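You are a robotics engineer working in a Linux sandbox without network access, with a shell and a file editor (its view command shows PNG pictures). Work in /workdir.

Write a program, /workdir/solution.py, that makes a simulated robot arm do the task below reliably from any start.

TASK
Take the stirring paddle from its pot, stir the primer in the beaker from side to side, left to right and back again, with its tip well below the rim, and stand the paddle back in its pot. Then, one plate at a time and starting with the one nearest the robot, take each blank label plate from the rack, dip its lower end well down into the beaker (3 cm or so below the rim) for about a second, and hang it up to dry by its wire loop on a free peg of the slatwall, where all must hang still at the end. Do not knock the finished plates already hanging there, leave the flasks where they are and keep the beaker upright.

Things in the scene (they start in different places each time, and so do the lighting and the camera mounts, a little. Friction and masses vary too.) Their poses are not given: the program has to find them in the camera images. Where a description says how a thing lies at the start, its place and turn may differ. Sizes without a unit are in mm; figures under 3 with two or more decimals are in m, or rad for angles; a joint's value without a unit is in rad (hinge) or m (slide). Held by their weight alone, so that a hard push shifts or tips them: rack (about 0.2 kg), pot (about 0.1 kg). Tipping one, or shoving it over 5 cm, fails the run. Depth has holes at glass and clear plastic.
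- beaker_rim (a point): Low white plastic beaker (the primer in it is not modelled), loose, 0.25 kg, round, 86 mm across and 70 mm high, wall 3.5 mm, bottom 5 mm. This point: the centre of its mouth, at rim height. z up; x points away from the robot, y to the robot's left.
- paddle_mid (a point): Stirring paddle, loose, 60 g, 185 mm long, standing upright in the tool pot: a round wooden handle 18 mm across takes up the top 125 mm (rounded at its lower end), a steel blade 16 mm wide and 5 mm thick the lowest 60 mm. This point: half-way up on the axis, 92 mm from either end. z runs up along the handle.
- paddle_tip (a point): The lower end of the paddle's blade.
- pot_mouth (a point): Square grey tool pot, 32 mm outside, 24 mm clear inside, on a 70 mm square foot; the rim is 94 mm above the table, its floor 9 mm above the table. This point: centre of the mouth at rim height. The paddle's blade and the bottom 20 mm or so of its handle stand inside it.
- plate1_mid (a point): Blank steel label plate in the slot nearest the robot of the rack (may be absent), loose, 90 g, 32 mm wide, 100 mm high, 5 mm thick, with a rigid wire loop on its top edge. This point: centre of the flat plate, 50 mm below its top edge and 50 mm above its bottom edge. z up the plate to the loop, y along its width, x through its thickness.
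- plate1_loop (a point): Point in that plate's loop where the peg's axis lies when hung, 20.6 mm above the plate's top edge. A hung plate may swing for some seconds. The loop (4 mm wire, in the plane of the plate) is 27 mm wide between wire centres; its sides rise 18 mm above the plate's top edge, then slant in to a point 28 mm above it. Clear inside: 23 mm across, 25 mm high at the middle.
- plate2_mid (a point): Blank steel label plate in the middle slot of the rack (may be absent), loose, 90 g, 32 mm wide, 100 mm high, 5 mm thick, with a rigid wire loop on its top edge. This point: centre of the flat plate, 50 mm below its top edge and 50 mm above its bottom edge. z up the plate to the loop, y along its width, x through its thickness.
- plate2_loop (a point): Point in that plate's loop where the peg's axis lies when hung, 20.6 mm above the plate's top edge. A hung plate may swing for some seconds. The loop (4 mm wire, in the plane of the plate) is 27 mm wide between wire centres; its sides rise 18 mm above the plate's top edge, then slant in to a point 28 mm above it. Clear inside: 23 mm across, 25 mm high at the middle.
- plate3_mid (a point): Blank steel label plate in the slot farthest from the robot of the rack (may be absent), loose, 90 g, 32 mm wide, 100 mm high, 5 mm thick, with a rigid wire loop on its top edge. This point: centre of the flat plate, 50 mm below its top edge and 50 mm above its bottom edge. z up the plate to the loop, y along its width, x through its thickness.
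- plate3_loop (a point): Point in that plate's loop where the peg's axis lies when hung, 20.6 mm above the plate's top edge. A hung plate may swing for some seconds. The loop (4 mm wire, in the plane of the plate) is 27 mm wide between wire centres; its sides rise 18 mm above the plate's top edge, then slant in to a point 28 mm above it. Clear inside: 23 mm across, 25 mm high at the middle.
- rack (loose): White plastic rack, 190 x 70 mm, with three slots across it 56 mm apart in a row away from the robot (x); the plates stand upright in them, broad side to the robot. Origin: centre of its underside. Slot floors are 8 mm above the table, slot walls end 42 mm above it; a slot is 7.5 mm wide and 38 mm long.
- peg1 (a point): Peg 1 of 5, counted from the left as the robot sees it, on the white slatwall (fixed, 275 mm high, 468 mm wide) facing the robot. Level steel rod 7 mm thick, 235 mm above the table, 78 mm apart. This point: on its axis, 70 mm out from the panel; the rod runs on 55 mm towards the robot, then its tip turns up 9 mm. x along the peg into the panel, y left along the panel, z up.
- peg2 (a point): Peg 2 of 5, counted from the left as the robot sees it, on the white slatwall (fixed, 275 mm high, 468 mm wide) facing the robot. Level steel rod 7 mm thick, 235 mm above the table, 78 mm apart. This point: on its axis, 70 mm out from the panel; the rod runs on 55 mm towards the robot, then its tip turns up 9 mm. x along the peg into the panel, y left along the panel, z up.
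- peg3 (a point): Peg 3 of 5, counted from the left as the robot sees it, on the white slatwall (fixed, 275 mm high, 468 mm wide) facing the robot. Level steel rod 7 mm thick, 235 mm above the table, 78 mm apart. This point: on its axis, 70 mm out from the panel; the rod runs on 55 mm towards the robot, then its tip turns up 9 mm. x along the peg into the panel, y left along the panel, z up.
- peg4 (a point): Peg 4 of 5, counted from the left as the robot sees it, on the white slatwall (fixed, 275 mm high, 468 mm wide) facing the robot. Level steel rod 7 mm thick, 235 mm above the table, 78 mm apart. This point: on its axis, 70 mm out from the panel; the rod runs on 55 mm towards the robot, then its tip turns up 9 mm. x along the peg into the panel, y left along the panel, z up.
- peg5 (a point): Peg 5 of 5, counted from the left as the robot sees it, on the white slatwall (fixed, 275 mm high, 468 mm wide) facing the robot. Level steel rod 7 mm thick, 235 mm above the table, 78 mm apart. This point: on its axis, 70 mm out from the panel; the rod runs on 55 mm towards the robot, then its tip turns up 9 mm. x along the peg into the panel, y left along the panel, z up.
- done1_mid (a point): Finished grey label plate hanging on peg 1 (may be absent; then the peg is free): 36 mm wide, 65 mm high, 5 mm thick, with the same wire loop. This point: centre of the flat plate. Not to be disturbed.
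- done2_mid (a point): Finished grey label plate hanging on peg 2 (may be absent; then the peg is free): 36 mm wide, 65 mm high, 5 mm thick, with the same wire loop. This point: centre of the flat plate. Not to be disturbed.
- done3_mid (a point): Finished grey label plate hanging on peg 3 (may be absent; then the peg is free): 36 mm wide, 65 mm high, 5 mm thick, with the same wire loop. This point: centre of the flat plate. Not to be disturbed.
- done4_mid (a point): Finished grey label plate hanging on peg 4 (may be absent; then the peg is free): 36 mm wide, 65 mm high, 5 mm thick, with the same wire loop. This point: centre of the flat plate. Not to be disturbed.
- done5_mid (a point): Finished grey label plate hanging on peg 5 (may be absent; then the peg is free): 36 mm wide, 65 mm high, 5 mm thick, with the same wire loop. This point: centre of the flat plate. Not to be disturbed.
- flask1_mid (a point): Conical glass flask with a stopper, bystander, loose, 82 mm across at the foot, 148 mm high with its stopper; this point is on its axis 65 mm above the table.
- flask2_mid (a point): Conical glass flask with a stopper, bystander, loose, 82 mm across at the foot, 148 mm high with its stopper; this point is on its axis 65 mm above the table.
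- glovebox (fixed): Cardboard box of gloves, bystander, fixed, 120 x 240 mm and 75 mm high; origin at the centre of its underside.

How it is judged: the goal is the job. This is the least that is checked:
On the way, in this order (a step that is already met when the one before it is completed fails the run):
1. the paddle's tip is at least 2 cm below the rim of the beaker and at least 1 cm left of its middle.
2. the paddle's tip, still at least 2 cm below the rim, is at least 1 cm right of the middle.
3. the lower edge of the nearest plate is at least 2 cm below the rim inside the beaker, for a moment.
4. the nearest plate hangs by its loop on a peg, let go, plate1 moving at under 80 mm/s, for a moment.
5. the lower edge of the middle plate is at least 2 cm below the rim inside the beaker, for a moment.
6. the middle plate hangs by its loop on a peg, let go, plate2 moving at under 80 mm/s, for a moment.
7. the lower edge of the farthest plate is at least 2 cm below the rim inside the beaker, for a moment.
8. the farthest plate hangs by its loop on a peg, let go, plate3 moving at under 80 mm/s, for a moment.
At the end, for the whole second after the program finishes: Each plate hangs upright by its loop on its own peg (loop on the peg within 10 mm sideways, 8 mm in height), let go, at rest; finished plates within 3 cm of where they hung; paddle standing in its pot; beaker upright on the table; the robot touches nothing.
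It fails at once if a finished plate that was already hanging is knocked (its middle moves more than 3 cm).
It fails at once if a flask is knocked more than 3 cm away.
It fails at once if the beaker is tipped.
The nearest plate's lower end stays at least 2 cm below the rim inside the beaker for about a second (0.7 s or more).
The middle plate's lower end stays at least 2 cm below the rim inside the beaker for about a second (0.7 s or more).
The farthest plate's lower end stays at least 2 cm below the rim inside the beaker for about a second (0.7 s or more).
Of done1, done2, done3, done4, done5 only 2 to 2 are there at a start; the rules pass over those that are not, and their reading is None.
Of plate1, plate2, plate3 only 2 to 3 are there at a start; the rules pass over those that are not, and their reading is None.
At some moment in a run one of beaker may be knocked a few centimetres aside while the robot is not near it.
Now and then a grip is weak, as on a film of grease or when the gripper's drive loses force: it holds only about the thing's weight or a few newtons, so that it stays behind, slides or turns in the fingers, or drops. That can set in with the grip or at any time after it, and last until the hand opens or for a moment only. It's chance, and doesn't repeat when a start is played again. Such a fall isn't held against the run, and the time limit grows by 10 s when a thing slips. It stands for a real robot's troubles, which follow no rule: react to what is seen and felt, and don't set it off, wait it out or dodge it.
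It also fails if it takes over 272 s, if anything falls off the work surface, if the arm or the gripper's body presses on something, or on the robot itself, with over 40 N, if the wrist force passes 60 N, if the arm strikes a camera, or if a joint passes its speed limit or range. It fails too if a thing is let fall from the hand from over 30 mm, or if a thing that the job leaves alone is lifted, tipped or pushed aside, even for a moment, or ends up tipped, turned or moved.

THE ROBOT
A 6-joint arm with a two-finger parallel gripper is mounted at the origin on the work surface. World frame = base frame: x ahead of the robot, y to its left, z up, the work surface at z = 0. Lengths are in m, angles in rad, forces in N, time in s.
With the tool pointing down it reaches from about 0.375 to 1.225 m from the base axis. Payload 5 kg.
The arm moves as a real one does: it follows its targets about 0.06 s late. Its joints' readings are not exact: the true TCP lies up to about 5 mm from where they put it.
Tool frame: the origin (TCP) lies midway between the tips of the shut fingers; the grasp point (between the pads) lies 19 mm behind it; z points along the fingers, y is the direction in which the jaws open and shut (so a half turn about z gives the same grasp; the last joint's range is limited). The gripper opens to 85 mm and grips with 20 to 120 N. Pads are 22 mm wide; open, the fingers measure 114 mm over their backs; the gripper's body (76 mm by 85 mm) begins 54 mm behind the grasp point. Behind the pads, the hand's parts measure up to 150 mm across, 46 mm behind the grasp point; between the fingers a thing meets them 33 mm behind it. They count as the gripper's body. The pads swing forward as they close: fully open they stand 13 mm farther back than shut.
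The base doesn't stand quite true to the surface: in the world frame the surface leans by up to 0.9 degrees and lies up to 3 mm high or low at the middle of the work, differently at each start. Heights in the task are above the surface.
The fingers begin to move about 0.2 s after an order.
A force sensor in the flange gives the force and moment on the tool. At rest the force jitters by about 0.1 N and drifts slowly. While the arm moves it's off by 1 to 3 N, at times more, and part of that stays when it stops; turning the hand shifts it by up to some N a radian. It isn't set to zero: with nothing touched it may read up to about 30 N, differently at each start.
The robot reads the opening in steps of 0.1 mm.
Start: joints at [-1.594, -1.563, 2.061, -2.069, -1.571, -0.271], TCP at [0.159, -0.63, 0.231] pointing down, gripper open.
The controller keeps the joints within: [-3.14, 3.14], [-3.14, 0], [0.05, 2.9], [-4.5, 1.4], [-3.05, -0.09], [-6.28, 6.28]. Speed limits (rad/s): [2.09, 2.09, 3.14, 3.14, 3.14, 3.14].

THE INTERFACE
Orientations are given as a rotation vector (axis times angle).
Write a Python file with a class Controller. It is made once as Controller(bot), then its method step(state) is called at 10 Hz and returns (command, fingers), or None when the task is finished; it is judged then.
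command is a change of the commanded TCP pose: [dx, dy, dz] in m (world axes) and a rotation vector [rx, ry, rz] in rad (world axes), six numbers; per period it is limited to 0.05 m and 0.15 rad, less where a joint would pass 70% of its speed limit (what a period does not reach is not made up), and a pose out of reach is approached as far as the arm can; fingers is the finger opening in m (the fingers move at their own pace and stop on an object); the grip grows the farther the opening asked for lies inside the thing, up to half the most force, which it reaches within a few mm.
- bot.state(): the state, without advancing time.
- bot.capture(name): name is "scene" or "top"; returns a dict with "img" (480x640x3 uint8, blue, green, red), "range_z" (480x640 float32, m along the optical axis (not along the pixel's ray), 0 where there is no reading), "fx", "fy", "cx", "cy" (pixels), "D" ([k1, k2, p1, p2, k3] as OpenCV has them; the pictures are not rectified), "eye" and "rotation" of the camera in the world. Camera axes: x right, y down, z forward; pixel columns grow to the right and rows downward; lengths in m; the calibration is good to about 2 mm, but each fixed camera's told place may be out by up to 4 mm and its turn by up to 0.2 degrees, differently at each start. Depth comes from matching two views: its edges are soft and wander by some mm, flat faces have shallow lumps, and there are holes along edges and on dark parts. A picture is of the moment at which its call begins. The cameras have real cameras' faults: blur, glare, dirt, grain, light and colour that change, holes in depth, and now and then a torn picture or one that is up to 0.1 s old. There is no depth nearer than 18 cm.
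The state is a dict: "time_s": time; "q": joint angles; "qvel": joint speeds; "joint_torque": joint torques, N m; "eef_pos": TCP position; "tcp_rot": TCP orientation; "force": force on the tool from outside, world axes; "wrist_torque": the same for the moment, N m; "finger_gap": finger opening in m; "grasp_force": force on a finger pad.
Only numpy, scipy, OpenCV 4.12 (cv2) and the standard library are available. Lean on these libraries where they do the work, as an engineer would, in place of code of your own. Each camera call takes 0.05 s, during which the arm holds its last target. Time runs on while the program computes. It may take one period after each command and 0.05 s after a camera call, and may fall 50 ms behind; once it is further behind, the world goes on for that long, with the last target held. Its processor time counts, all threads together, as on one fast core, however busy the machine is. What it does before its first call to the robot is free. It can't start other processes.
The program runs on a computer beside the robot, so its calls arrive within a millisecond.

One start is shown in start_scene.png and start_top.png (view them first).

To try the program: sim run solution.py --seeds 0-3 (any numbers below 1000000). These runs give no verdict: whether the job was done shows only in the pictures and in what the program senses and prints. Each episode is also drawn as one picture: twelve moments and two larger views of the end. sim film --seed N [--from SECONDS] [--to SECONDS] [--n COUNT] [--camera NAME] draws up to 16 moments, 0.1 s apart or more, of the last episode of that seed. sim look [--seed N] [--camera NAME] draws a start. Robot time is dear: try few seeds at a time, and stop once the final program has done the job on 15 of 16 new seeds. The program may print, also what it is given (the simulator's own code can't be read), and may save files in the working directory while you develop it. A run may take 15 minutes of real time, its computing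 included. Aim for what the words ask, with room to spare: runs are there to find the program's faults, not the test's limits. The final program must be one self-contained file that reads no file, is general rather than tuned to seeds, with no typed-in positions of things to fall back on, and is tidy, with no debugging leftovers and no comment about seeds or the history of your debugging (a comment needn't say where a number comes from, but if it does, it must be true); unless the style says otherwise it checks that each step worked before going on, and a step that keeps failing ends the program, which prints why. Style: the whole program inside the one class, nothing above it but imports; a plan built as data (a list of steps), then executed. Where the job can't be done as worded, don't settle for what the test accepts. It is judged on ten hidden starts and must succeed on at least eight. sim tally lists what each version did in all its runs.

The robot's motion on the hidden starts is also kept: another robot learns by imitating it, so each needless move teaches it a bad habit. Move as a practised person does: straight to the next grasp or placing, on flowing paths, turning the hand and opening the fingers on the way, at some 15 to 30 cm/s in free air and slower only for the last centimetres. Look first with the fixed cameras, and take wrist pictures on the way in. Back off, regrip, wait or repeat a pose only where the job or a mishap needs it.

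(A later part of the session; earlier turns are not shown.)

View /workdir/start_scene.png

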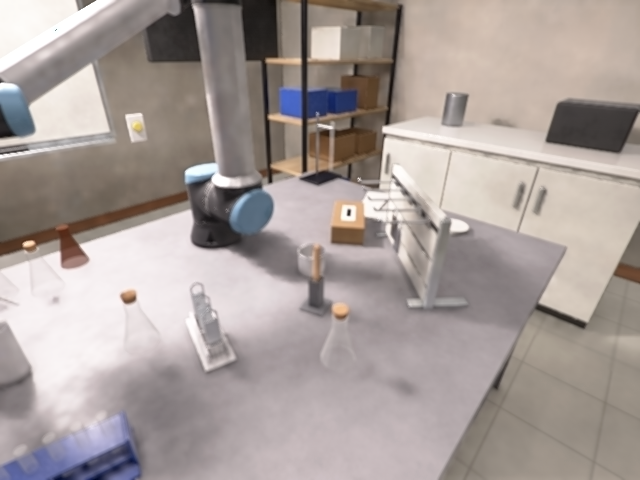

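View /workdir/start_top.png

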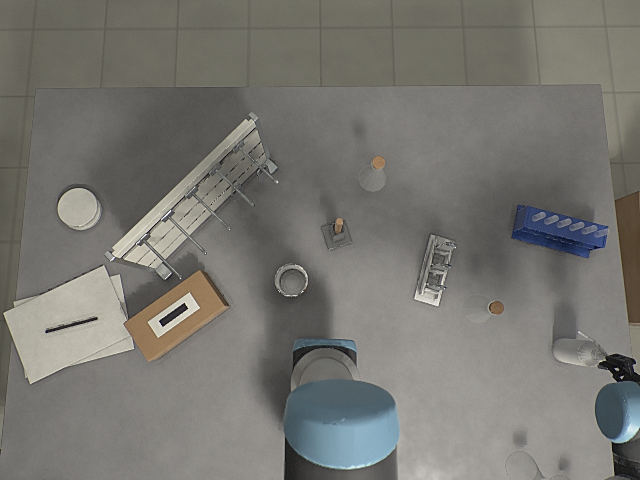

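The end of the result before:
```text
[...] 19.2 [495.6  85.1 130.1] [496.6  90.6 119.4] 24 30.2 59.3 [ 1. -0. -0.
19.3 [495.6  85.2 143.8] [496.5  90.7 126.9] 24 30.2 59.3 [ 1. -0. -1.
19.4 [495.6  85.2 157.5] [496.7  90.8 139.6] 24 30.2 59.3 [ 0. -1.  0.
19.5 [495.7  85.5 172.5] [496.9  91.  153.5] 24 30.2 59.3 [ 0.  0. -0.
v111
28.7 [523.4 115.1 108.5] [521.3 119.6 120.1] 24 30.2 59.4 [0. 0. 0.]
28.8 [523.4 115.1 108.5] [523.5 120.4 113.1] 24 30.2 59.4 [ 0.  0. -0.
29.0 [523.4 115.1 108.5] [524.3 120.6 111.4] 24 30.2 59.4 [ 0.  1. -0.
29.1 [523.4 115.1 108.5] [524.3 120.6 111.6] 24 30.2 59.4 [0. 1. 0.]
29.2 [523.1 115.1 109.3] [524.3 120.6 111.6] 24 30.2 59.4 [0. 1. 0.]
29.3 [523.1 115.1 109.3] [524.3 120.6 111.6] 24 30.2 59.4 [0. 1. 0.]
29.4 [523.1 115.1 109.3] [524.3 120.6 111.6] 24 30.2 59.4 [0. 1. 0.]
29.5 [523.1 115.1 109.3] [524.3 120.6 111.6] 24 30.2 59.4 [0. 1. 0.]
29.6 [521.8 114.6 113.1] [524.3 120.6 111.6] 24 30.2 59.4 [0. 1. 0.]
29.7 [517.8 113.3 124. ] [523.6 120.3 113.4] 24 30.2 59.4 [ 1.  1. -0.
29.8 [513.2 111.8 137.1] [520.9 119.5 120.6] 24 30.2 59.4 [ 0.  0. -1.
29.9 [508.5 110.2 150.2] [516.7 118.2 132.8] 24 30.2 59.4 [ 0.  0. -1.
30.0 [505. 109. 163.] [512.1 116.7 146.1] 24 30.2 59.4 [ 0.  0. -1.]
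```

```bash
cd /workdir; md5sum solution.py; sim run solution.py --seeds 200-205 | sed 's/(forces smoothed.*limit)//'
```

```text
a5e655632173fa55f0f3c05cae8b88b5  solution.py
seed 200: ran (49.96 s, 0.16 s of it while the program computed)
  peaks : {'wrist_N': 7.03, 'joint_speed': 0.28}
  printed:
    job done
seed 201: ran (47.18 s, 0.17 s of it while the program computed)
  peaks : {'wrist_N': 10.43, 'joint_speed': 0.26}
  printed:
    job done
seed 202: ran (49.06 s, 0.16 s of it while the program computed)
  peaks : {'wrist_N': 7.85, 'joint_speed': 0.28}
  printed:
    job done
seed 203: ran (49.17 s, 0.17 s of it while the program computed)
  peaks : {'wrist_N': 7.62, 'joint_speed': 0.29}
  printed:
    job done
seed 204: ran (53.03 s, 0.13 s of it while the program computed)
  peaks : {'wrist_N': 19.01, 'joint_speed': 0.3}
  printed:
    job done
seed 205: ran (38.42 s, 0.12 s of it while the program computed)
  peaks : {'wrist_N': 12.16, 'joint_speed': 0.31}
  printed:
    job done
seed 200 drawn, picture: /workdir/pics/film_81_200.png
seed 201 drawn, picture: /workdir/pics/film_81_201.png
seed 202 drawn, picture: /workdir/pics/film_81_202.png
seed 203 drawn, picture: /workdir/pics/film_81_203.png
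seed 204 drawn, picture: /workdir/pics/film_81_204.png
seed 205 drawn, picture: /workdir/pics/film_81_205.png
6 run
```

```bash
cd /workdir; cat > dev/ends.py <<'EOF'
import cv2,numpy as np,sys,glob
rows=[]
for s in sys.argv[1:]:
    im=cv2.imread(sorted(glob.glob(f'/workdir/pics/film_*_{s}.png'))[-1])
    r=np.hstack([cv2.resize(im[80:200,60:240],(450,300)),cv2.resize(im[735:1005,80:480],(444,300)),cv2.resize(im[800:1050,740:1080],(408,300))]); cv2.putText(r,s,(5,22),0,.8,(0,255,255),2); rows.append(r)
cv2.imwrite('/workdir/pics/E.png',np.vstack(rows))
EOF
python3 dev/ends.py 200 201 202 203 204 205
```

View /workdir/pics/E.png

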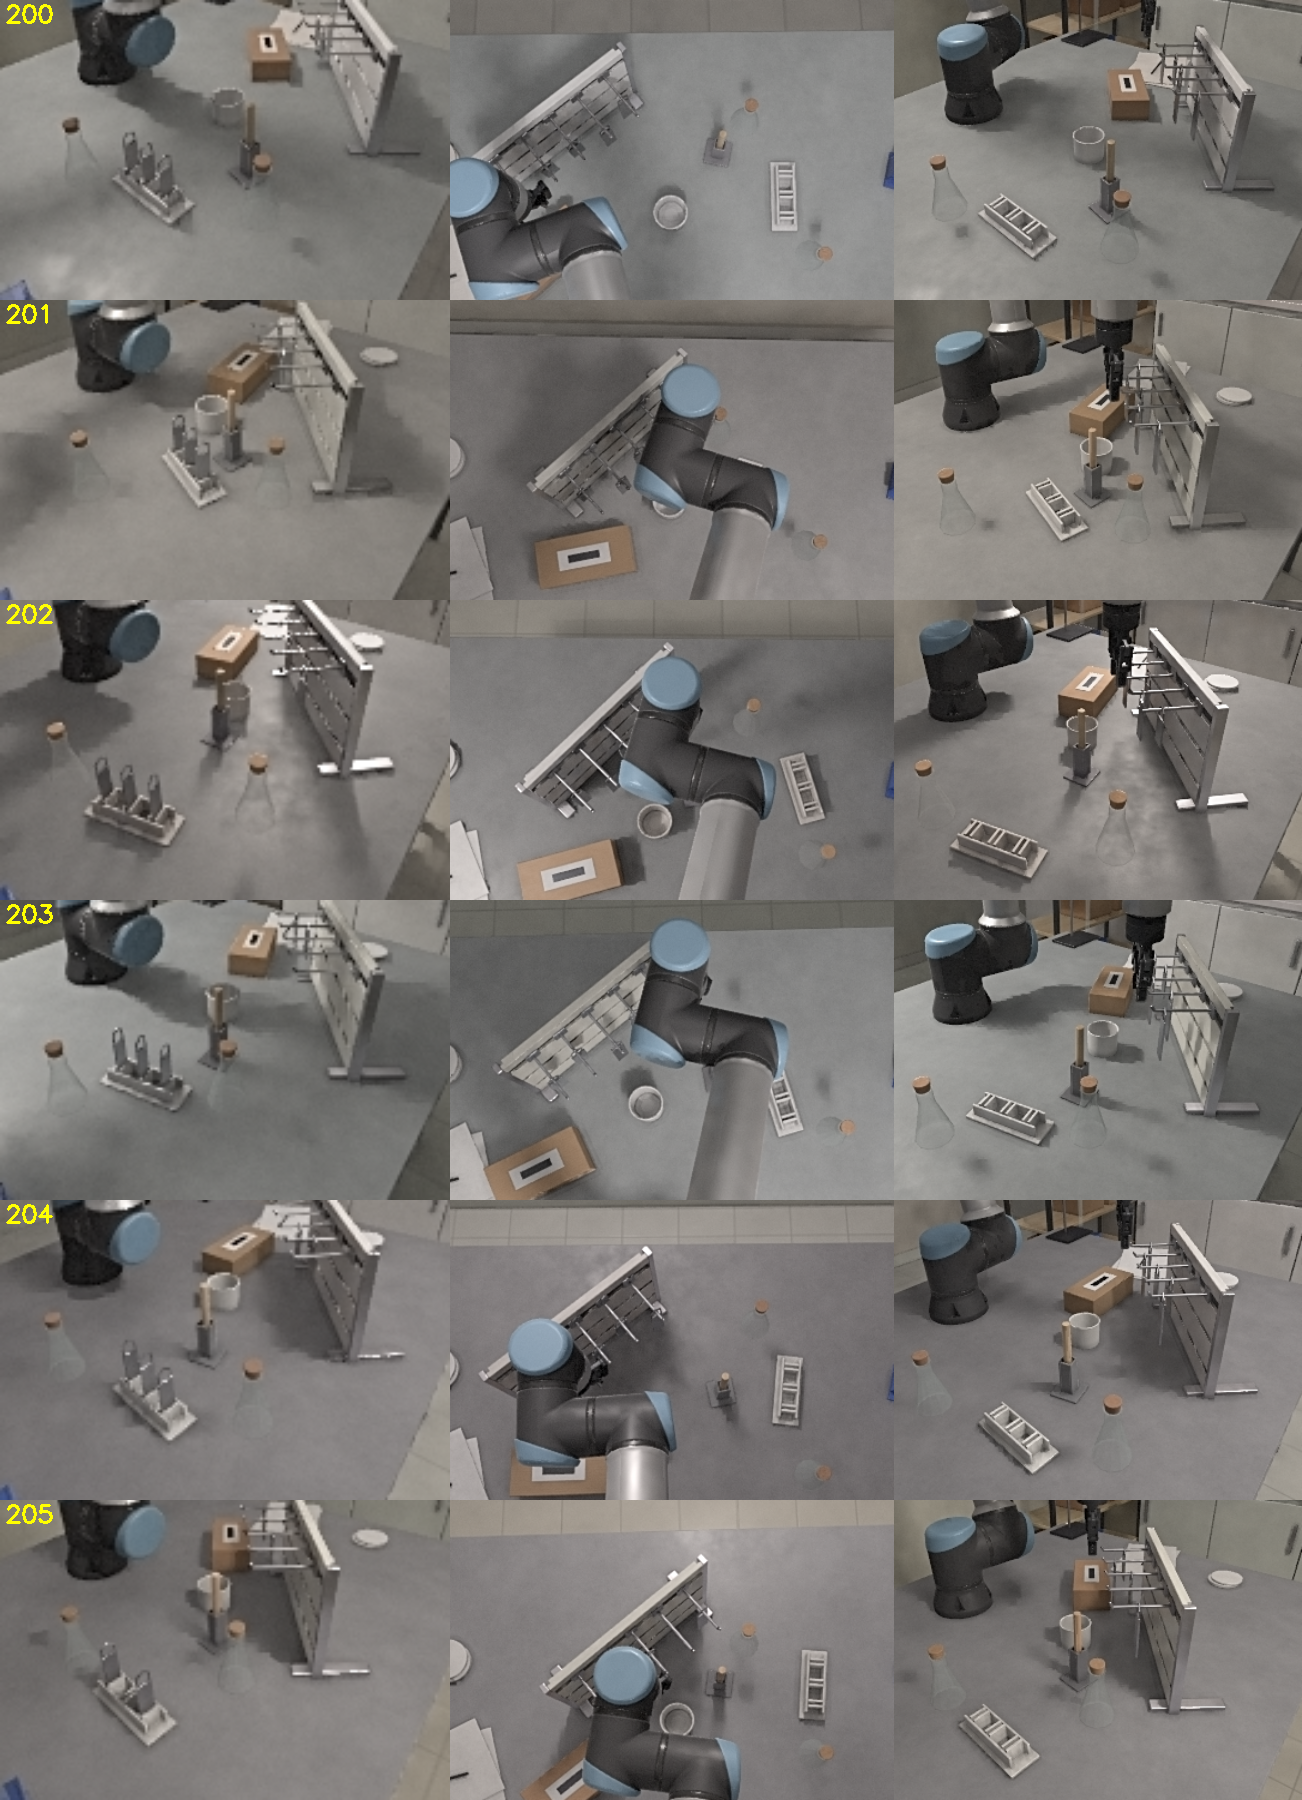

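```bash
cd /workdir; sim run solution.py --seeds 206-210 | sed 's/(forces smoothed.*limit)//'; python3 dev/ends.py 206 207 208 209 210
```

View /workdir/pics/E.png

```text
seed 206: ran (39.25 s, 0.15 s of it while the program computed)
  peaks : {'wrist_N': 7.41, 'joint_speed': 0.24}
  printed:
    job done
seed 207: ran (53.36 s, 0.16 s of it while the program computed)
  peaks : {'wrist_N': 8.66, 'joint_speed': 0.3}
  printed:
    15.5 s, dip plate 1: the grip has gone weak
    19.0 s, dip plate 1: the grip has gone weak
    job done
seed 208: ran (60.34 s, 0.14 s of it while the program computed)
  peaks : {'wrist_N': 11.24, 'joint_speed': 0.3}
  printed:
    job done
seed 209: ran (46.77 s, 0.17 s of it while the program computed)
  peaks : {'wrist_N': 12.05, 'joint_speed': 0.3}
  printed:
    job done
seed 210: ran (53.73 s, 0.12 s of it while the program computed)
  peaks : {'wrist_N': 24.56, 'joint_speed': 0.26}
  printed:
    5.2 s, stir paddle: the grip has gone weak
    28.1 s, hang plate 1: it may have shifted in the fingers
    job done
seed 206 drawn, picture: /workdir/pics/film_86_206.png
seed 207 drawn, picture: /workdir/pics/film_86_207.png
seed 208 drawn, picture: /workdir/pics/film_86_208.png
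seed 209 drawn, picture: /workdir/pics/film_86_209.png
seed 210 drawn, picture: /workdir/pics/film_86_210.png
5 run
```

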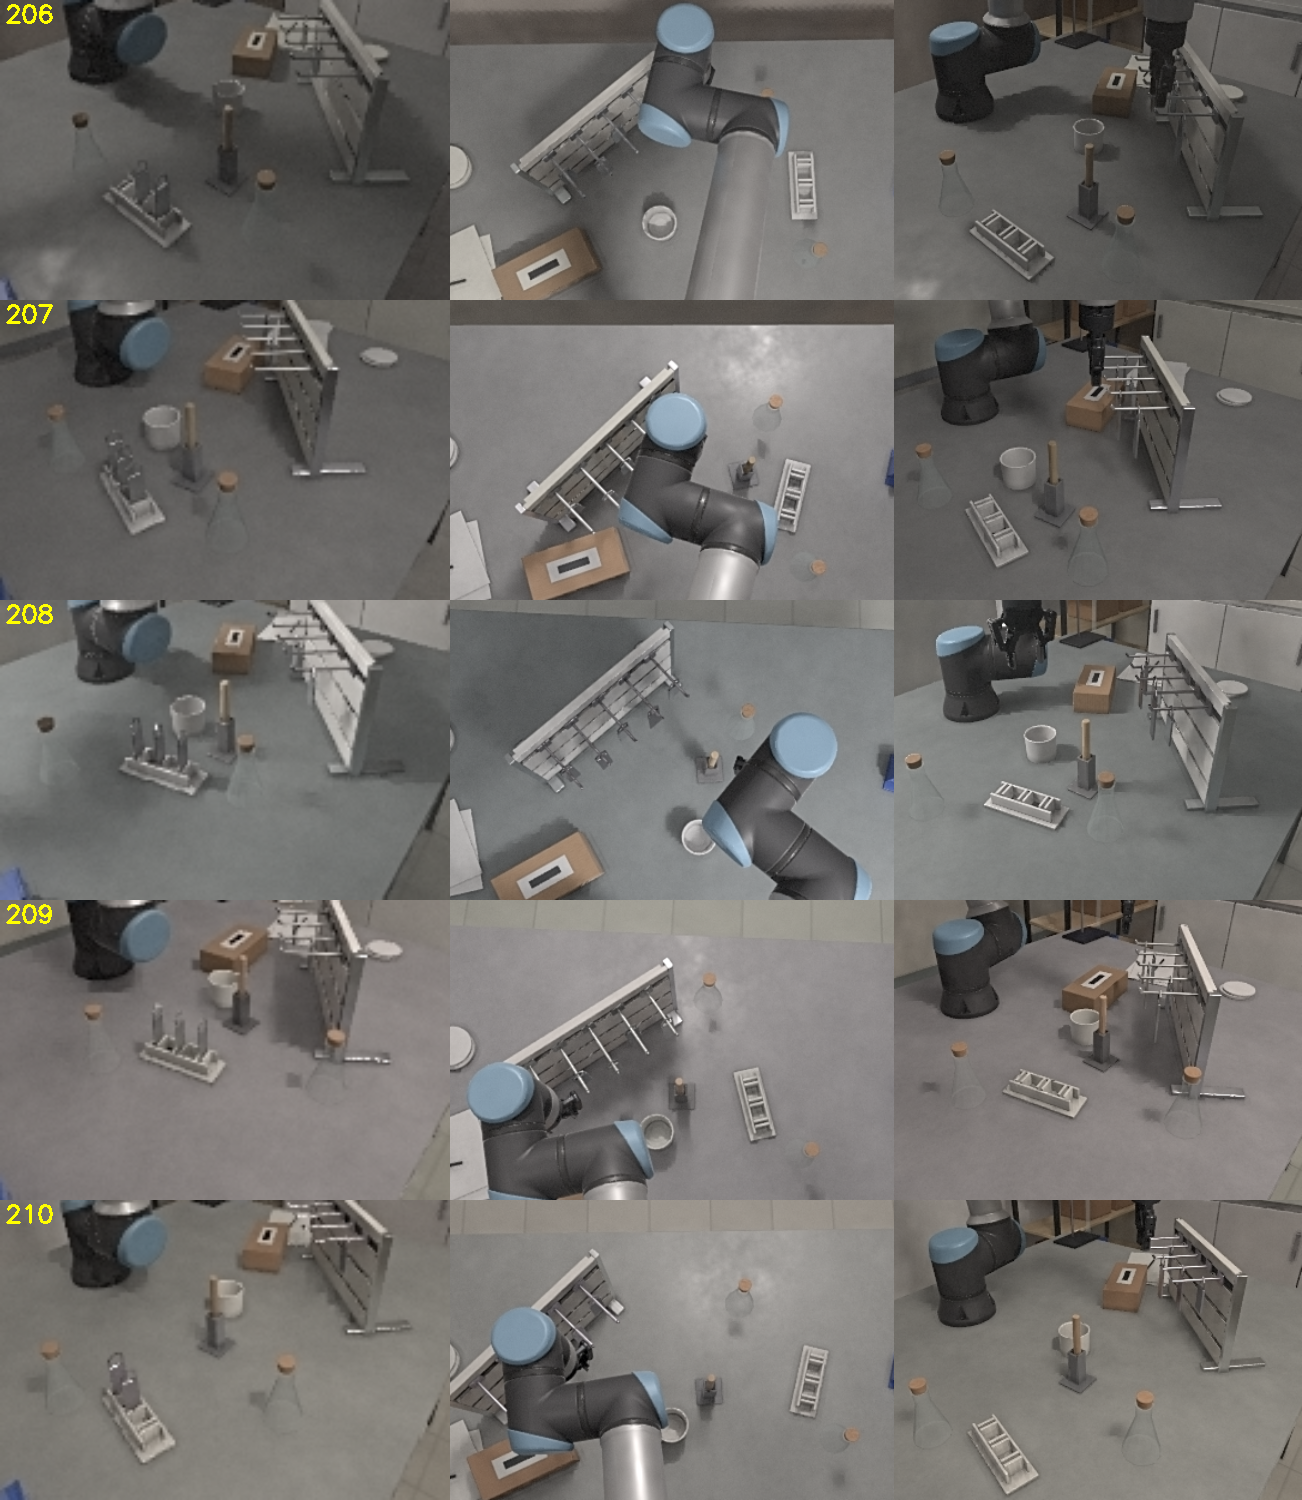

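```bash
cd /workdir; sim run solution.py --seeds 211-215 | sed 's/(forces smoothed.*limit)//'; python3 dev/ends.py 211 212 213 214 215; md5sum solution.py; sim tally | tail -7
```

View /workdir/pics/E.png

```text
seed 211: ran (37.17 s, 0.17 s of it while the program computed)
  peaks : {'wrist_N': 12.81, 'joint_speed': 0.24}
  printed:
    job done
seed 212: ran (53.25 s, 0.15 s of it while the program computed)
  peaks : {'wrist_N': 11.14, 'joint_speed': 0.33}
  printed:
    job done
seed 213: ran (52.04 s, 0.14 s of it while the program computed)
  peaks : {'wrist_N': 11.47, 'joint_speed': 0.29}
  printed:
    job done
seed 214: ran (69.24 s, 0.14 s of it while the program computed)
  peaks : {'wrist_N': 16.93, 'joint_speed': 0.27}
  printed:
    5.5 s, stir paddle: the grip has gone weak
    job done
seed 215: ran (39.87 s, 0.17 s of it while the program computed)
  peaks : {'wrist_N': 13.84, 'joint_speed': 0.24}
  printed:
    job done
seed 211 drawn, picture: /workdir/pics/film_91_211.png
seed 212 drawn, picture: /workdir/pics/film_91_212.png
seed 213 drawn, picture: /workdir/pics/film_91_213.png
seed 214 drawn, picture: /workdir/pics/film_91_214.png
seed 215 drawn, picture: /workdir/pics/film_91_215.png
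5 run
a5e655632173fa55f0f3c05cae8b88b5  solution.py
version 11, dev/_run.py: 8 runs, on seeds 22-29; peak wrist force 70 N, highest fall 115 mm, largest shift of a thing to be left alone 0 mm
version 12, dev/_run.py: 4 runs, on seeds 22-25; peak wrist force 17 N, highest fall 95 mm, largest shift of a thing to be left alone 0 mm
version 13, solution.py: 10 runs, on seeds 100-109; peak wrist force 33 N, highest fall 0 mm, largest shift of a thing to be left alone 0 mm
version 14, dev/_run.py: 1 runs, on seeds 109; peak wrist force 13 N, highest fall 0 mm, largest shift of a thing to be left alone 0 mm
version 15, dev/_run.py: 3 runs, on seeds 110-112; peak wrist force 10 N, highest fall 0 mm, largest shift of a thing to be left alone 8 mm
version 16, dev/_run.py: 1 runs, on seeds 111; peak wrist force 11 N, highest fall 0 mm, largest shift of a thing to be left alone 0 mm
version 17, solution.py as it stands: 16 runs, on seeds 200-215; peak wrist force 25 N, highest fall 0 mm, largest shift of a thing to be left alone 0 mm
```

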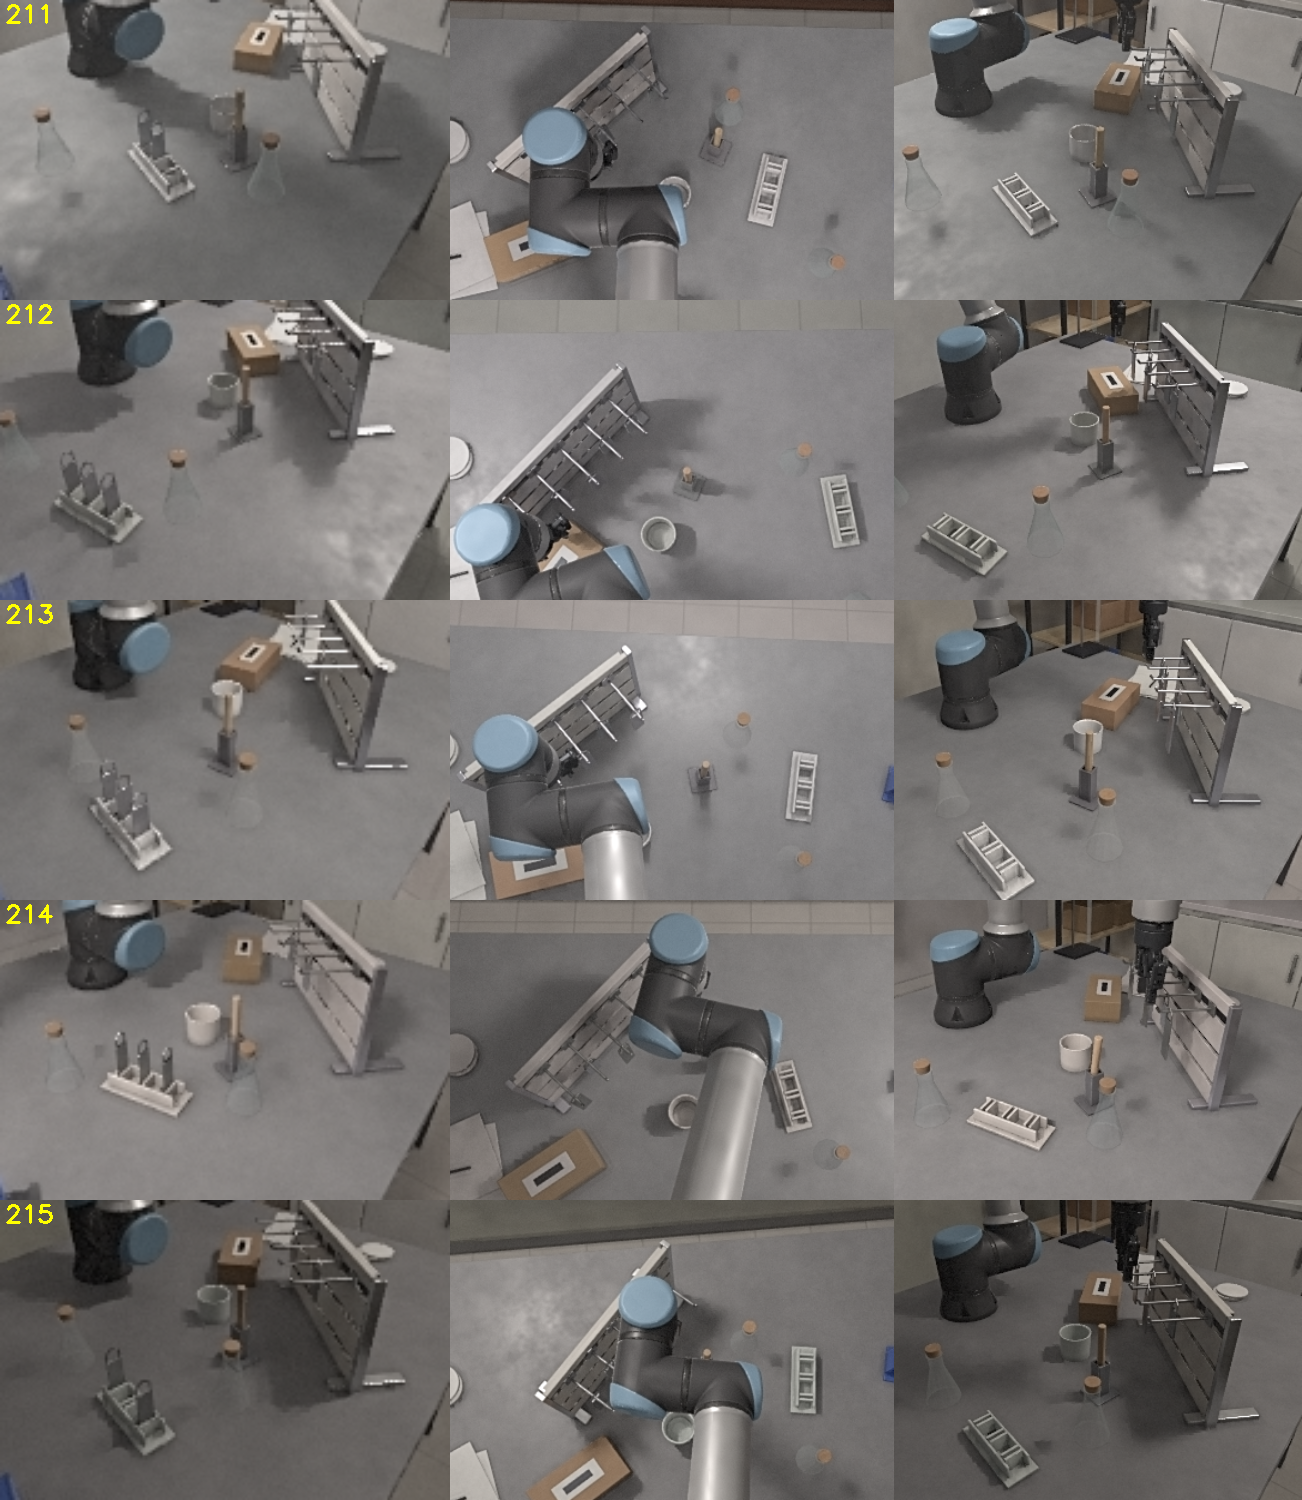

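```bash
cd /workdir; cat > /tmp/c.py <<'EOF'
import sys,glob; sys.path.insert(0,'/workdir/dev')
from off import *; import rec
for d in ('v110','v112'):
    c=Controller(rec.Bot(d)); list(c.survey(None)); L,N=rec.read(d)
    print(d,'flasks',c.flasks,'hang',c.hanging,'beaker',c.beaker[:2,3],'pot',c.pot[:2,3],'rack',c.rack[:2,3])
    so=[s for s in c.solids() if s[0][0] in('flask','hung')]; names=list(dict.fromkeys(s[0] for s in so))
    R=np.array([c.clearances([p],s['finger_gap'],so)[0,:-4] for s,p,o in L])
    for k,n in enumerate(names): print('  ',n,round(R[:,k].min()*1000),'at',L[R[:,k].argmin()][0]['time_s'])
    b=rec.Bot(d)
    for i in range(10,len(glob.glob(f'/workdir/data/{d}/c*'))):
        n,st,cap=b.get(i)
        if n!='top': continue
        c.bot=type('B',(),{'capture':lambda s,n:cap})(); v=c.look('top')
        bl=[np.median(x,0)[:2] for x in c.find_wood([v],.13,.155)]
        print('   t',round(st['time_s'],1),[next((np.round((x-f)*1000) for x in bl if np.linalg.norm(x-f)<.03),None) for f in c.flasks])
EOF
python3 /tmp/c.py
```

View /workdir/pics/film_91_214.png

```text
v110 flasks [array([ 0.309, -0.451], dtype=float32), array([ 0.699, -0.143], dtype=float32)] hang {-0.078: -0.062499999999999944, -0.156: -0.04249999999999993} beaker [0.421 0.118] pot [ 0.451 -0.087] rack [ 0.483 -0.317]
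   ('hung', -0.078) 23 at 37.7
   ('hung', -0.156) 88 at 37.7
   ('flask', 0) 131 at 1.85
   ('flask', 1) 132 at 31.45
   t 4.0 [array([-7.,  1.], dtype=float32), array([-6.,  1.], dtype=float32)]
   t 4.8 [array([-7., -1.], dtype=float32), array([-9.,  3.], dtype=float32)]
   t 15.3 [None, array([-8.,  3.], dtype=float32)]
   t 22.4 [array([-4.,  1.], dtype=float32), array([-10.,   0.], dtype=float32)]
   t 30.4 [None, array([-9.,  0.], dtype=float32)]
   t 34.0 [array([-4.,  0.], dtype=float32), array([-8.,  2.], dtype=float32)]
   t 38.8 [array([-4., -0.], dtype=float32), array([-8.,  3.], dtype=float32)]
   t 39.0 [array([-7.,  2.], dtype=float32), array([-8.,  3.], dtype=float32)]
   t 39.1 [array([-4.,  2.], dtype=float32), array([-9.,  3.], dtype=float32)]
   t 39.4 [array([-4.,  1.], dtype=float32), array([-10.,   3.], dtype=float32)]
   t 39.5 [array([-7., -1.], dtype=float32), array([-10.,   1.], dtype=float32)]
   t 39.8 [array([-4.,  1.], dtype=float32), array([-9.,  4.], dtype=float32)]
   t 40.0 [array([-7.,  0.], dtype=float32), array([-7.,  2.], dtype=float32)]
   t 40.1 [array([-4., -2.], dtype=float32), array([-7.,  2.], dtype=float32)]
   t 40.4 [array([-7., -0.], dtype=float32), array([-8.,  3.], dtype=float32)]
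   t 40.5 [array([-7.,  1.], dtype=float32), array([-8.,  0.], dtype=float32)]
   t 40.8 [array([-7.,  1.], dtype=float32), array([-10.,   3.], dtype=float32)]
   t 41.0 [array([-5., -0.], dtype=float32), array([-8.,  1.], dtype=float32)]
v112 flasks [array([ 0.861, -0.203], dtype=float32), array([ 0.273, -0.42 ], dtype=float32)] hang {0.0: -0.04499999999999993, -0.078: -0.07749999999999996} beaker [0.532 0.129] pot [ 0.687 -0.11 ] rack [ 0.571 -0.343]
   ('hung', 0.0) 15 at 28.0
   ('hung', -0.078) 13 at 39.3
   ('flask', 0) 136 at 17.0
   ('flask', 1) 134 at 2.05
   t 4.3 [None, array([-2.,  8.], dtype=float32)]
   t 5.2 [None, array([-2.,  7.], dtype=float32)]
   t 20.2 [array([-2.,  8.], dtype=float32), None]
   t 23.9 [array([-4.,  8.], dtype=float32), array([-2.,  7.], dtype=float32)]
   t 32.2 [array([-1.,  8.], dtype=float32), None]
   t 35.9 [array([-3.,  7.], dtype=float32), array([-2.,  9.], dtype=float32)]
   t 42.9 [array([-4.,  6.], dtype=float32), array([-5., -3.], dtype=float32)]
   t 46.4 [array([-2.,  6.], dtype=float32), array([-2.,  8.], dtype=float32)]
   t 51.5 [array([-2.,  8.], dtype=float32), array([-2.,  4.], dtype=float32)]
   t 51.6 [array([-2.,  5.], dtype=float32), array([-2.,  5.], dtype=float32)]
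   t 51.9 [array([-1.,  5.], dtype=float32), array([-2.,  8.], dtype=float32)]
   t 52.0 [array([-2.,  7.], dtype=float32), array([-5.,  5.], dtype=float32)]
   t 52.2 [array([-1.,  7.], dtype=float32), array([-3.,  8.], dtype=float32)]
   t 52.5 [array([-1.,  8.], dtype=float32), array([-4.,  6.], dtype=float32)]
```

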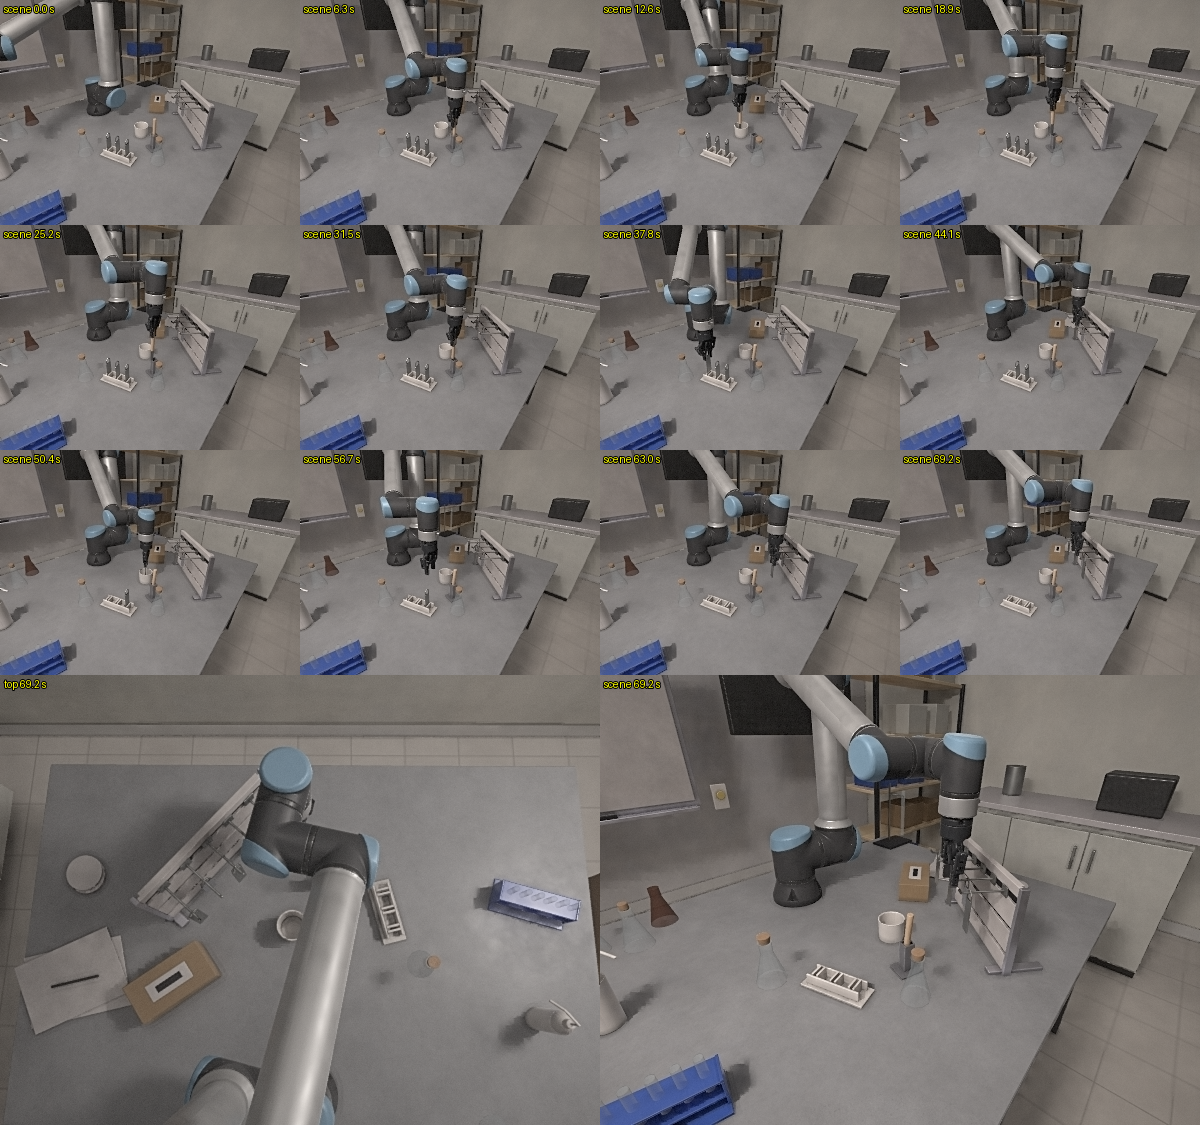

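```bash
cd /workdir; cat > /tmp/c.py <<'EOF'
import sys,glob; sys.path.insert(0,'/workdir/dev')
from off import *; import rec
rows=[]
for d in ('v110','v112'):
    c=Controller(rec.Bot(d)); list(c.survey(None)); b=rec.Bot(d); print(d); last={'top':[],'scene':[]}
    for i in range(10,len(glob.glob(f'/workdir/data/{d}/c*'))):
        n,st,cap=b.get(i)
        c.bot=type('B',(),{'capture':lambda s,n:cap})(); v=c.look(n); last[n].append(v)
        if n!='top': continue
        pr=c.presence([v],c.apply(c.rack,c.rectangle(.09,.03,.008).reshape(-1,3))); pp=c.presence([v],c.apply(c.pot,c.rectangle(.034,.034,.004).reshape(-1,3)))
        print('  t',round(st['time_s'],1),'rack',np.round((xy(c.fit_rack(v,c.rack))-xy(c.rack))*1000) if pr>.7 else None,'pot',np.round((xy(c.fit_edges(v,c.shade(v),c.pot_edges(),c.pot,(.012,.012,.2)))-xy(c.pot))*1000) if pp>.6 else None)
    for k,n in enumerate(('top','scene')):
        u,v,_=c.project(c.before[k],c.apply(c.wall,(-.06,np.mean(list(c.hanging)),.19))); u,v=int(u),int(v)
        ims=[c.before[k]['img'],np.mean([x['img'] for x in last[n][-5:]],0)]
        ims+=[np.abs(ims[0]-ims[1])*3]
        rows.append(np.hstack([cv2.resize(np.clip(x[v-45:v+45,u-55:u+55]*1.3,0,255).astype(np.uint8),None,fx=4,fy=4,interpolation=cv2.INTER_CUBIC) for x in ims]))
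cv2.imwrite('/workdir/pics/E.png',np.vstack(rows))
EOF
python3 /tmp/c.py
```

View /workdir/pics/E.png

```text
v110
  t 4.0 rack [0. 0. 0.] pot None
  t 4.8 rack [0. 0. 0.] pot None
  t 15.3 rack None pot [-0.  2. -9.]
  t 22.4 rack [ 1.  7. -6.] pot [ 0. -0.  6.]
  t 30.4 rack None pot [-0.  1. 13.]
  t 34.0 rack [ 1.  7. -6.] pot [ 0. -0.  3.]
  t 38.8 rack [ 1.  7. -6.] pot [-1. -2. 44.]
  t 39.0 rack [ 1.  7. -6.] pot [ -4.  -2. 141.]
  t 39.1 rack [ 1.  7. -6.] pot [ -4.  -2. 131.]
  t 39.4 rack [ 1.  7. -6.] pot [ -5.  -2. 113.]
  t 39.5 rack [ 1.  7. -6.] pot [ -4.  -2. 131.]
  t 39.8 rack [ 1.  7. -6.] pot [ -4.  -3. 131.]
  t 40.0 rack [ 1.  7. -6.] pot [ -5.  -3. 119.]
  t 40.1 rack [ 1.  7. -6.] pot [ -4.  -2. 131.]
  t 40.4 rack [ 1.  7. -6.] pot [ -4.  -2. 131.]
  t 40.5 rack [ 1.  7. -6.] pot [ -4.  -2. 131.]
  t 40.8 rack [ 1.  7. -6.] pot [ -4.  -2. 131.]
  t 41.0 rack [ 1.  7. -6.] pot [ -4.  -2. 131.]
v112
  t 4.3 rack None pot None
  t 5.2 rack [  0.  -2. -33.] pot None
  t 20.2 rack [-0. -0.  3.] pot [ 2. -0.  6.]
  t 23.9 rack [0. 0. 0.] pot [ 2. -0.  6.]
  t 32.2 rack None pot [ 2. -0.  6.]
  t 35.9 rack [0. 0. 0.] pot [ 2. -0.  6.]
  t 42.9 rack [  0.  -2. -27.] pot [ 2. -0.  6.]
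  t 46.4 rack [-0.  0.  0.] pot [ 2. -0.  6.]
  t 51.5 rack [-0.  0.  0.] pot [ 2. -0.  6.]
  t 51.6 rack [-0.  0.  0.] pot [ 2. -0.  6.]
  t 51.9 rack [-0.  0.  3.] pot [ 2. -0.  6.]
  t 52.0 rack [-0.  0.  0.] pot [ 2. -0.  6.]
  t 52.2 rack [-0.  0.  0.] pot [ 2. -0.  6.]
  t 52.5 rack [-0.  0.  3.] pot [ 2. -0.  6.]
```

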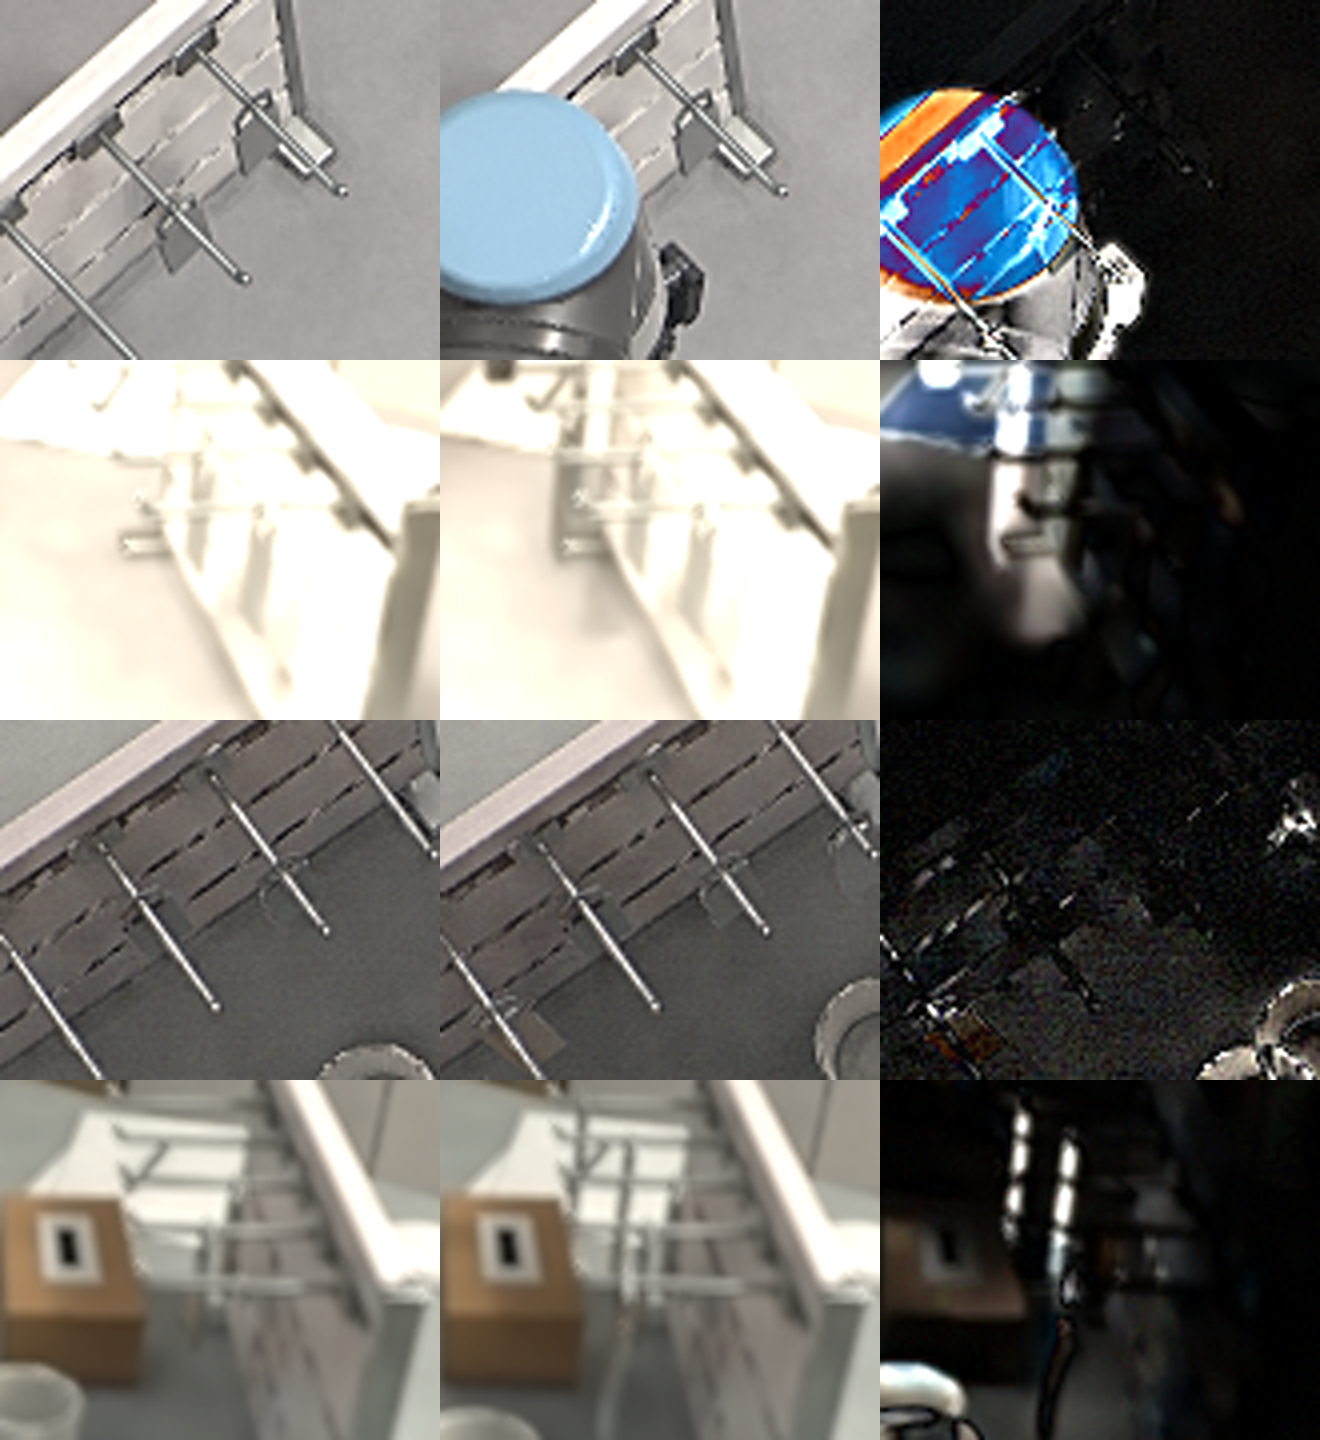

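```bash
cd /workdir; python3 dev/tr.py v110:14.9:20.2 v110:29.8:31
```

```text
v110
14.9 [ 483.  -317.1   86. ] [ 490.1 -317.7   87.4] 24 56.0 0.0 [0. 0. 0.]
15.1 [ 483.  -317.1   86. ] [ 490.1 -317.8   85.5] 24 56.0 0.0 [-0.  0.  0.]
15.2 [ 483.  -317.1   86. ] [ 490.2 -317.9   85.7] 24 42.8 0.0 [-0.  0.  1.]
15.2 [ 483.  -317.1   86. ] [ 490.3 -318.    85.9] 24 30.6 57.7 [0. 1. 3.]
15.3 [ 484.  -318.1   87.8] [ 490.3 -318.    85.9] 24 30.6 57.7 [-0.  1.  2.]
15.6 [ 484.  -318.1   87.8] [ 490.1 -317.8   87.6] 24 31.5 17.6 [-0.  0. -1.]
15.7 [ 484.  -318.1   87.8] [ 490.3 -318.    89.7] 24 31.5 16.3 [ 0. -0. -1.]
15.8 [ 484.  -318.1   87.8] [ 490.2 -317.9   89.6] 24 31.5 16.2 [-0.  0. -1.]
15.8 [ 483.9 -318.1   85.8] [ 490.2 -317.9   89.6] 24 31.5 16.2 [-0.  0. -1.]
15.9 [ 483.9 -318.1   84. ] [ 490.3 -318.    88.6] 24 31.5 16.2 [-0.  0. -1.]
16.1 [ 483.9 -318.1   84. ] [ 490.2 -317.9   86.7] 40 31.5 16.2 [-0. -0. -1.]
16.1 [ 483.9 -318.1   84. ] [ 490.2 -317.9   85.8] 40 31.5 16.0 [0. 1. 1.]
16.2 [ 483.9 -318.1   84. ] [ 490.3 -317.9   85.8] 40 31.5 15.8 [0. 0. 0.]
16.4 [ 484.  -318.1   84. ] [ 490.3 -317.9   85.8] 40 39.9 0.0 [0. 0. 0.]
16.4 [ 484.  -318.1   84. ] [ 490.3 -318.    85.9] 24 40.0 0.0 [1. 0. 0.]
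16.6 [ 484.  -318.1   84. ] [ 490.3 -318.    85.9] 24 40.0 0.0 [0. 0. 0.]
16.6 [ 484.  -318.1   84. ] [ 490.3 -318.    85.9] 24 40.0 0.0 [0. 0. 0.]
16.8 [ 484.  -318.1   84. ] [ 490.5 -318.2   86.1] 24 30.2 59.0 [0. 1. 4.]
16.9 [ 484.  -318.1   87.8] [ 490.5 -318.1   86.1] 24 30.2 59.0 [0. 1. 4.]
16.9 [ 484.  -318.1   99. ] [ 490.2 -317.9   87.6] 24 30.2 59.3 [ 0.  0. -1.]
17.1 [ 484.  -318.1   99. ] [ 489.9 -317.8   94.9] 24 31.7 6.7 [ 0.  1. -2.]
17.1 [ 484.  -318.1   99. ] [ 490.4 -318.3  101.1] 24 31.9 3.5 [ 1. -0. -0.]
17.2 [ 484.  -318.1   99. ] [ 490.2 -318.1  101. ] 24 31.7 3.2 [ 0. -0.  0.]
17.4 [ 484.  -318.2   97.1] [ 490.1 -318.   100.9] 24 31.6 5.4 [ 0. -1.  0.]
17.4 [ 484.  -318.2   95.1] [ 490.2 -318.1   99.9] 24 31.6 5.8 [ 1. -1.  0.]
17.6 [ 484.  -318.2   93.1] [ 490.2 -318.    97.9] 24 31.6 6.7 [0. 0. 1.]
17.6 [ 484.  -318.2   91.1] [ 490.2 -318.    95.9] 24 31.6 7.5 [ 0. -0.  1.]
17.8 [ 484.  -318.2   89.1] [ 490.2 -318.    93.9] 24 31.7 5.8 [0. 0. 1.]
17.9 [ 484.  -318.2   87.1] [ 490.3 -318.    91.8] 24 31.7 5.5 [-0.  0.  1.]
17.9 [ 484.  -318.2   85.1] [ 490.3 -318.    89.8] 24 31.9 5.5 [-0.  0.  1.]
18.1 [ 484.  -318.2   84. ] [ 490.3 -318.    87.8] 24 31.9 5.5 [-0. -0.  0.]
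18.1 [ 484.  -318.2   84. ] [ 490.3 -318.    86.3] 40 31.9 5.5 [0. 0. 1.]
18.2 [ 484.  -318.2   84. ] [ 490.3 -318.    85.7] 40 31.9 5.5 [ 0. -1.  1.]
18.4 [ 484.  -318.2   84. ] [ 490.3 -318.    85.8] 40 31.9 5.4 [ 0. -0.  1.]
18.4 [ 484.  -318.1   84. ] [ 490.3 -318.    85.8] 40 39.9 0.0 [ 0. -0.  1.]
18.6 [ 484.  -318.1   84. ] [ 490.3 -317.9   85.8] 24 40.0 0.0 [ 0. -0.  1.]
18.6 [ 484.  -318.1   84. ] [ 490.2 -317.9   85.8] 24 40.0 0.0 [ 0. -0.  1.]
18.8 [ 484.  -318.1   84. ] [ 490.2 -317.9   85.8] 24 40.0 0.0 [ 0. -1.  1.]
18.9 [ 484.  -318.1   84. ] [ 490.4 -318.1   86. ] 24 30.2 59.0 [-0.  0.  4.]
18.9 [ 484.  -318.1   87.8] [ 490.4 -318.1   86. ] 24 30.2 59.1 [-0.  0.  5.]
19.1 [ 484.  -318.1   99. ] [ 490.1 -317.8   87.6] 24 30.2 59.3 [-0. -0. -1.]
19.1 [ 484.  -318.1  112.6] [ 489.9 -317.7   94.8] 24 30.2 59.3 [-0.  0. -2.]
19.2 [ 484.  -318.1  126.2] [ 489.8 -317.9  107.3] 24 30.2 59.3 [-0. -1. -2.]
19.4 [ 482.8 -316.   140.5] [ 489.8 -318.   121.1] 24 30.2 59.3 [ 1.  0. -2.]
19.4 [ 476.9 -305.3  152.8] [ 489.1 -316.9  135.2] 24 30.2 59.3 [-0.  0. -2.]
19.6 [ 466.3 -286.   161.9] [ 485.4 -310.8  148.6] 24 30.2 59.3 [ 0. -1. -2.]
19.6 [ 454.  -263.6  167. ] [ 477.1 -295.8  159.4] 24 30.2 59.3 [ 0. -1. -1.]
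19.8 [ 442.  -240.8  170.1] [ 465.5 -274.9  166.4] 24 30.2 59.3 [0. 0. 1.]
19.9 [ 431.7 -217.2  173.2] [ 453.2 -252.1  170.3] 24 30.2 59.3 [-1.  1. -1.]
19.9 [ 423.  -193.   176.3] [ 441.9 -228.7  173.2] 24 30.2 59.3 [-0.  1. -1.]
20.1 [ 415.7 -168.3  179.4] [ 432.4 -204.8  176.2] 24 30.2 59.3 [1. 0. 1.]
20.1 [ 409.9 -143.3  182.5] [ 424.4 -180.3  179.2] 24 30.2 59.3 [-0.  0.  0.]
v110
29.9 [ 538.6 -323.5   86. ] [ 546.2 -324.    97.1] 24 56.0 0.0 [0. 0. 0.]
29.9 [ 538.6 -323.5   86. ] [ 546.1 -323.8   89.5] 24 56.0 0.0 [-1.  0. -0.]
30.1 [ 538.6 -323.5   86. ] [ 546.2 -323.8   87.5] 24 56.0 0.0 [-2. -0. -1.]
30.1 [ 538.6 -323.5   86. ] [ 546.3 -324.    87.8] 24 42.8 0.0 [-1. -0. -1.]
30.2 [ 538.6 -323.5   86. ] [ 546.4 -324.1   88. ] 24 30.4 58.8 [-2.  0.  3.]
30.4 [ 540.1 -324.    89.9] [ 546.5 -324.1   88. ] 24 30.4 58.8 [-2. -0.  2.]
30.6 [ 540.1 -324.   101.4] [ 546.2 -323.9   89.7] 24 30.4 59.1 [-1. -0. -2.]
30.6 [ 540.1 -324.   115.2] [ 545.9 -323.8   97.1] 24 30.4 59.2 [-1.  1. -2.]
30.8 [ 540.1 -324.   129.1] [ 545.9 -323.9  110. ] 24 30.4 59.2 [-2. -0. -4.]
30.9 [ 540.4 -320.8  143.6] [ 545.9 -324.1  124. ] 24 30.4 59.2 [-2. -1. -2.]
30.9 [ 541.6 -307.1  155.8] [ 545.9 -322.5  138.3] 24 30.4 59.1 [-1. -1. -3.]
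```

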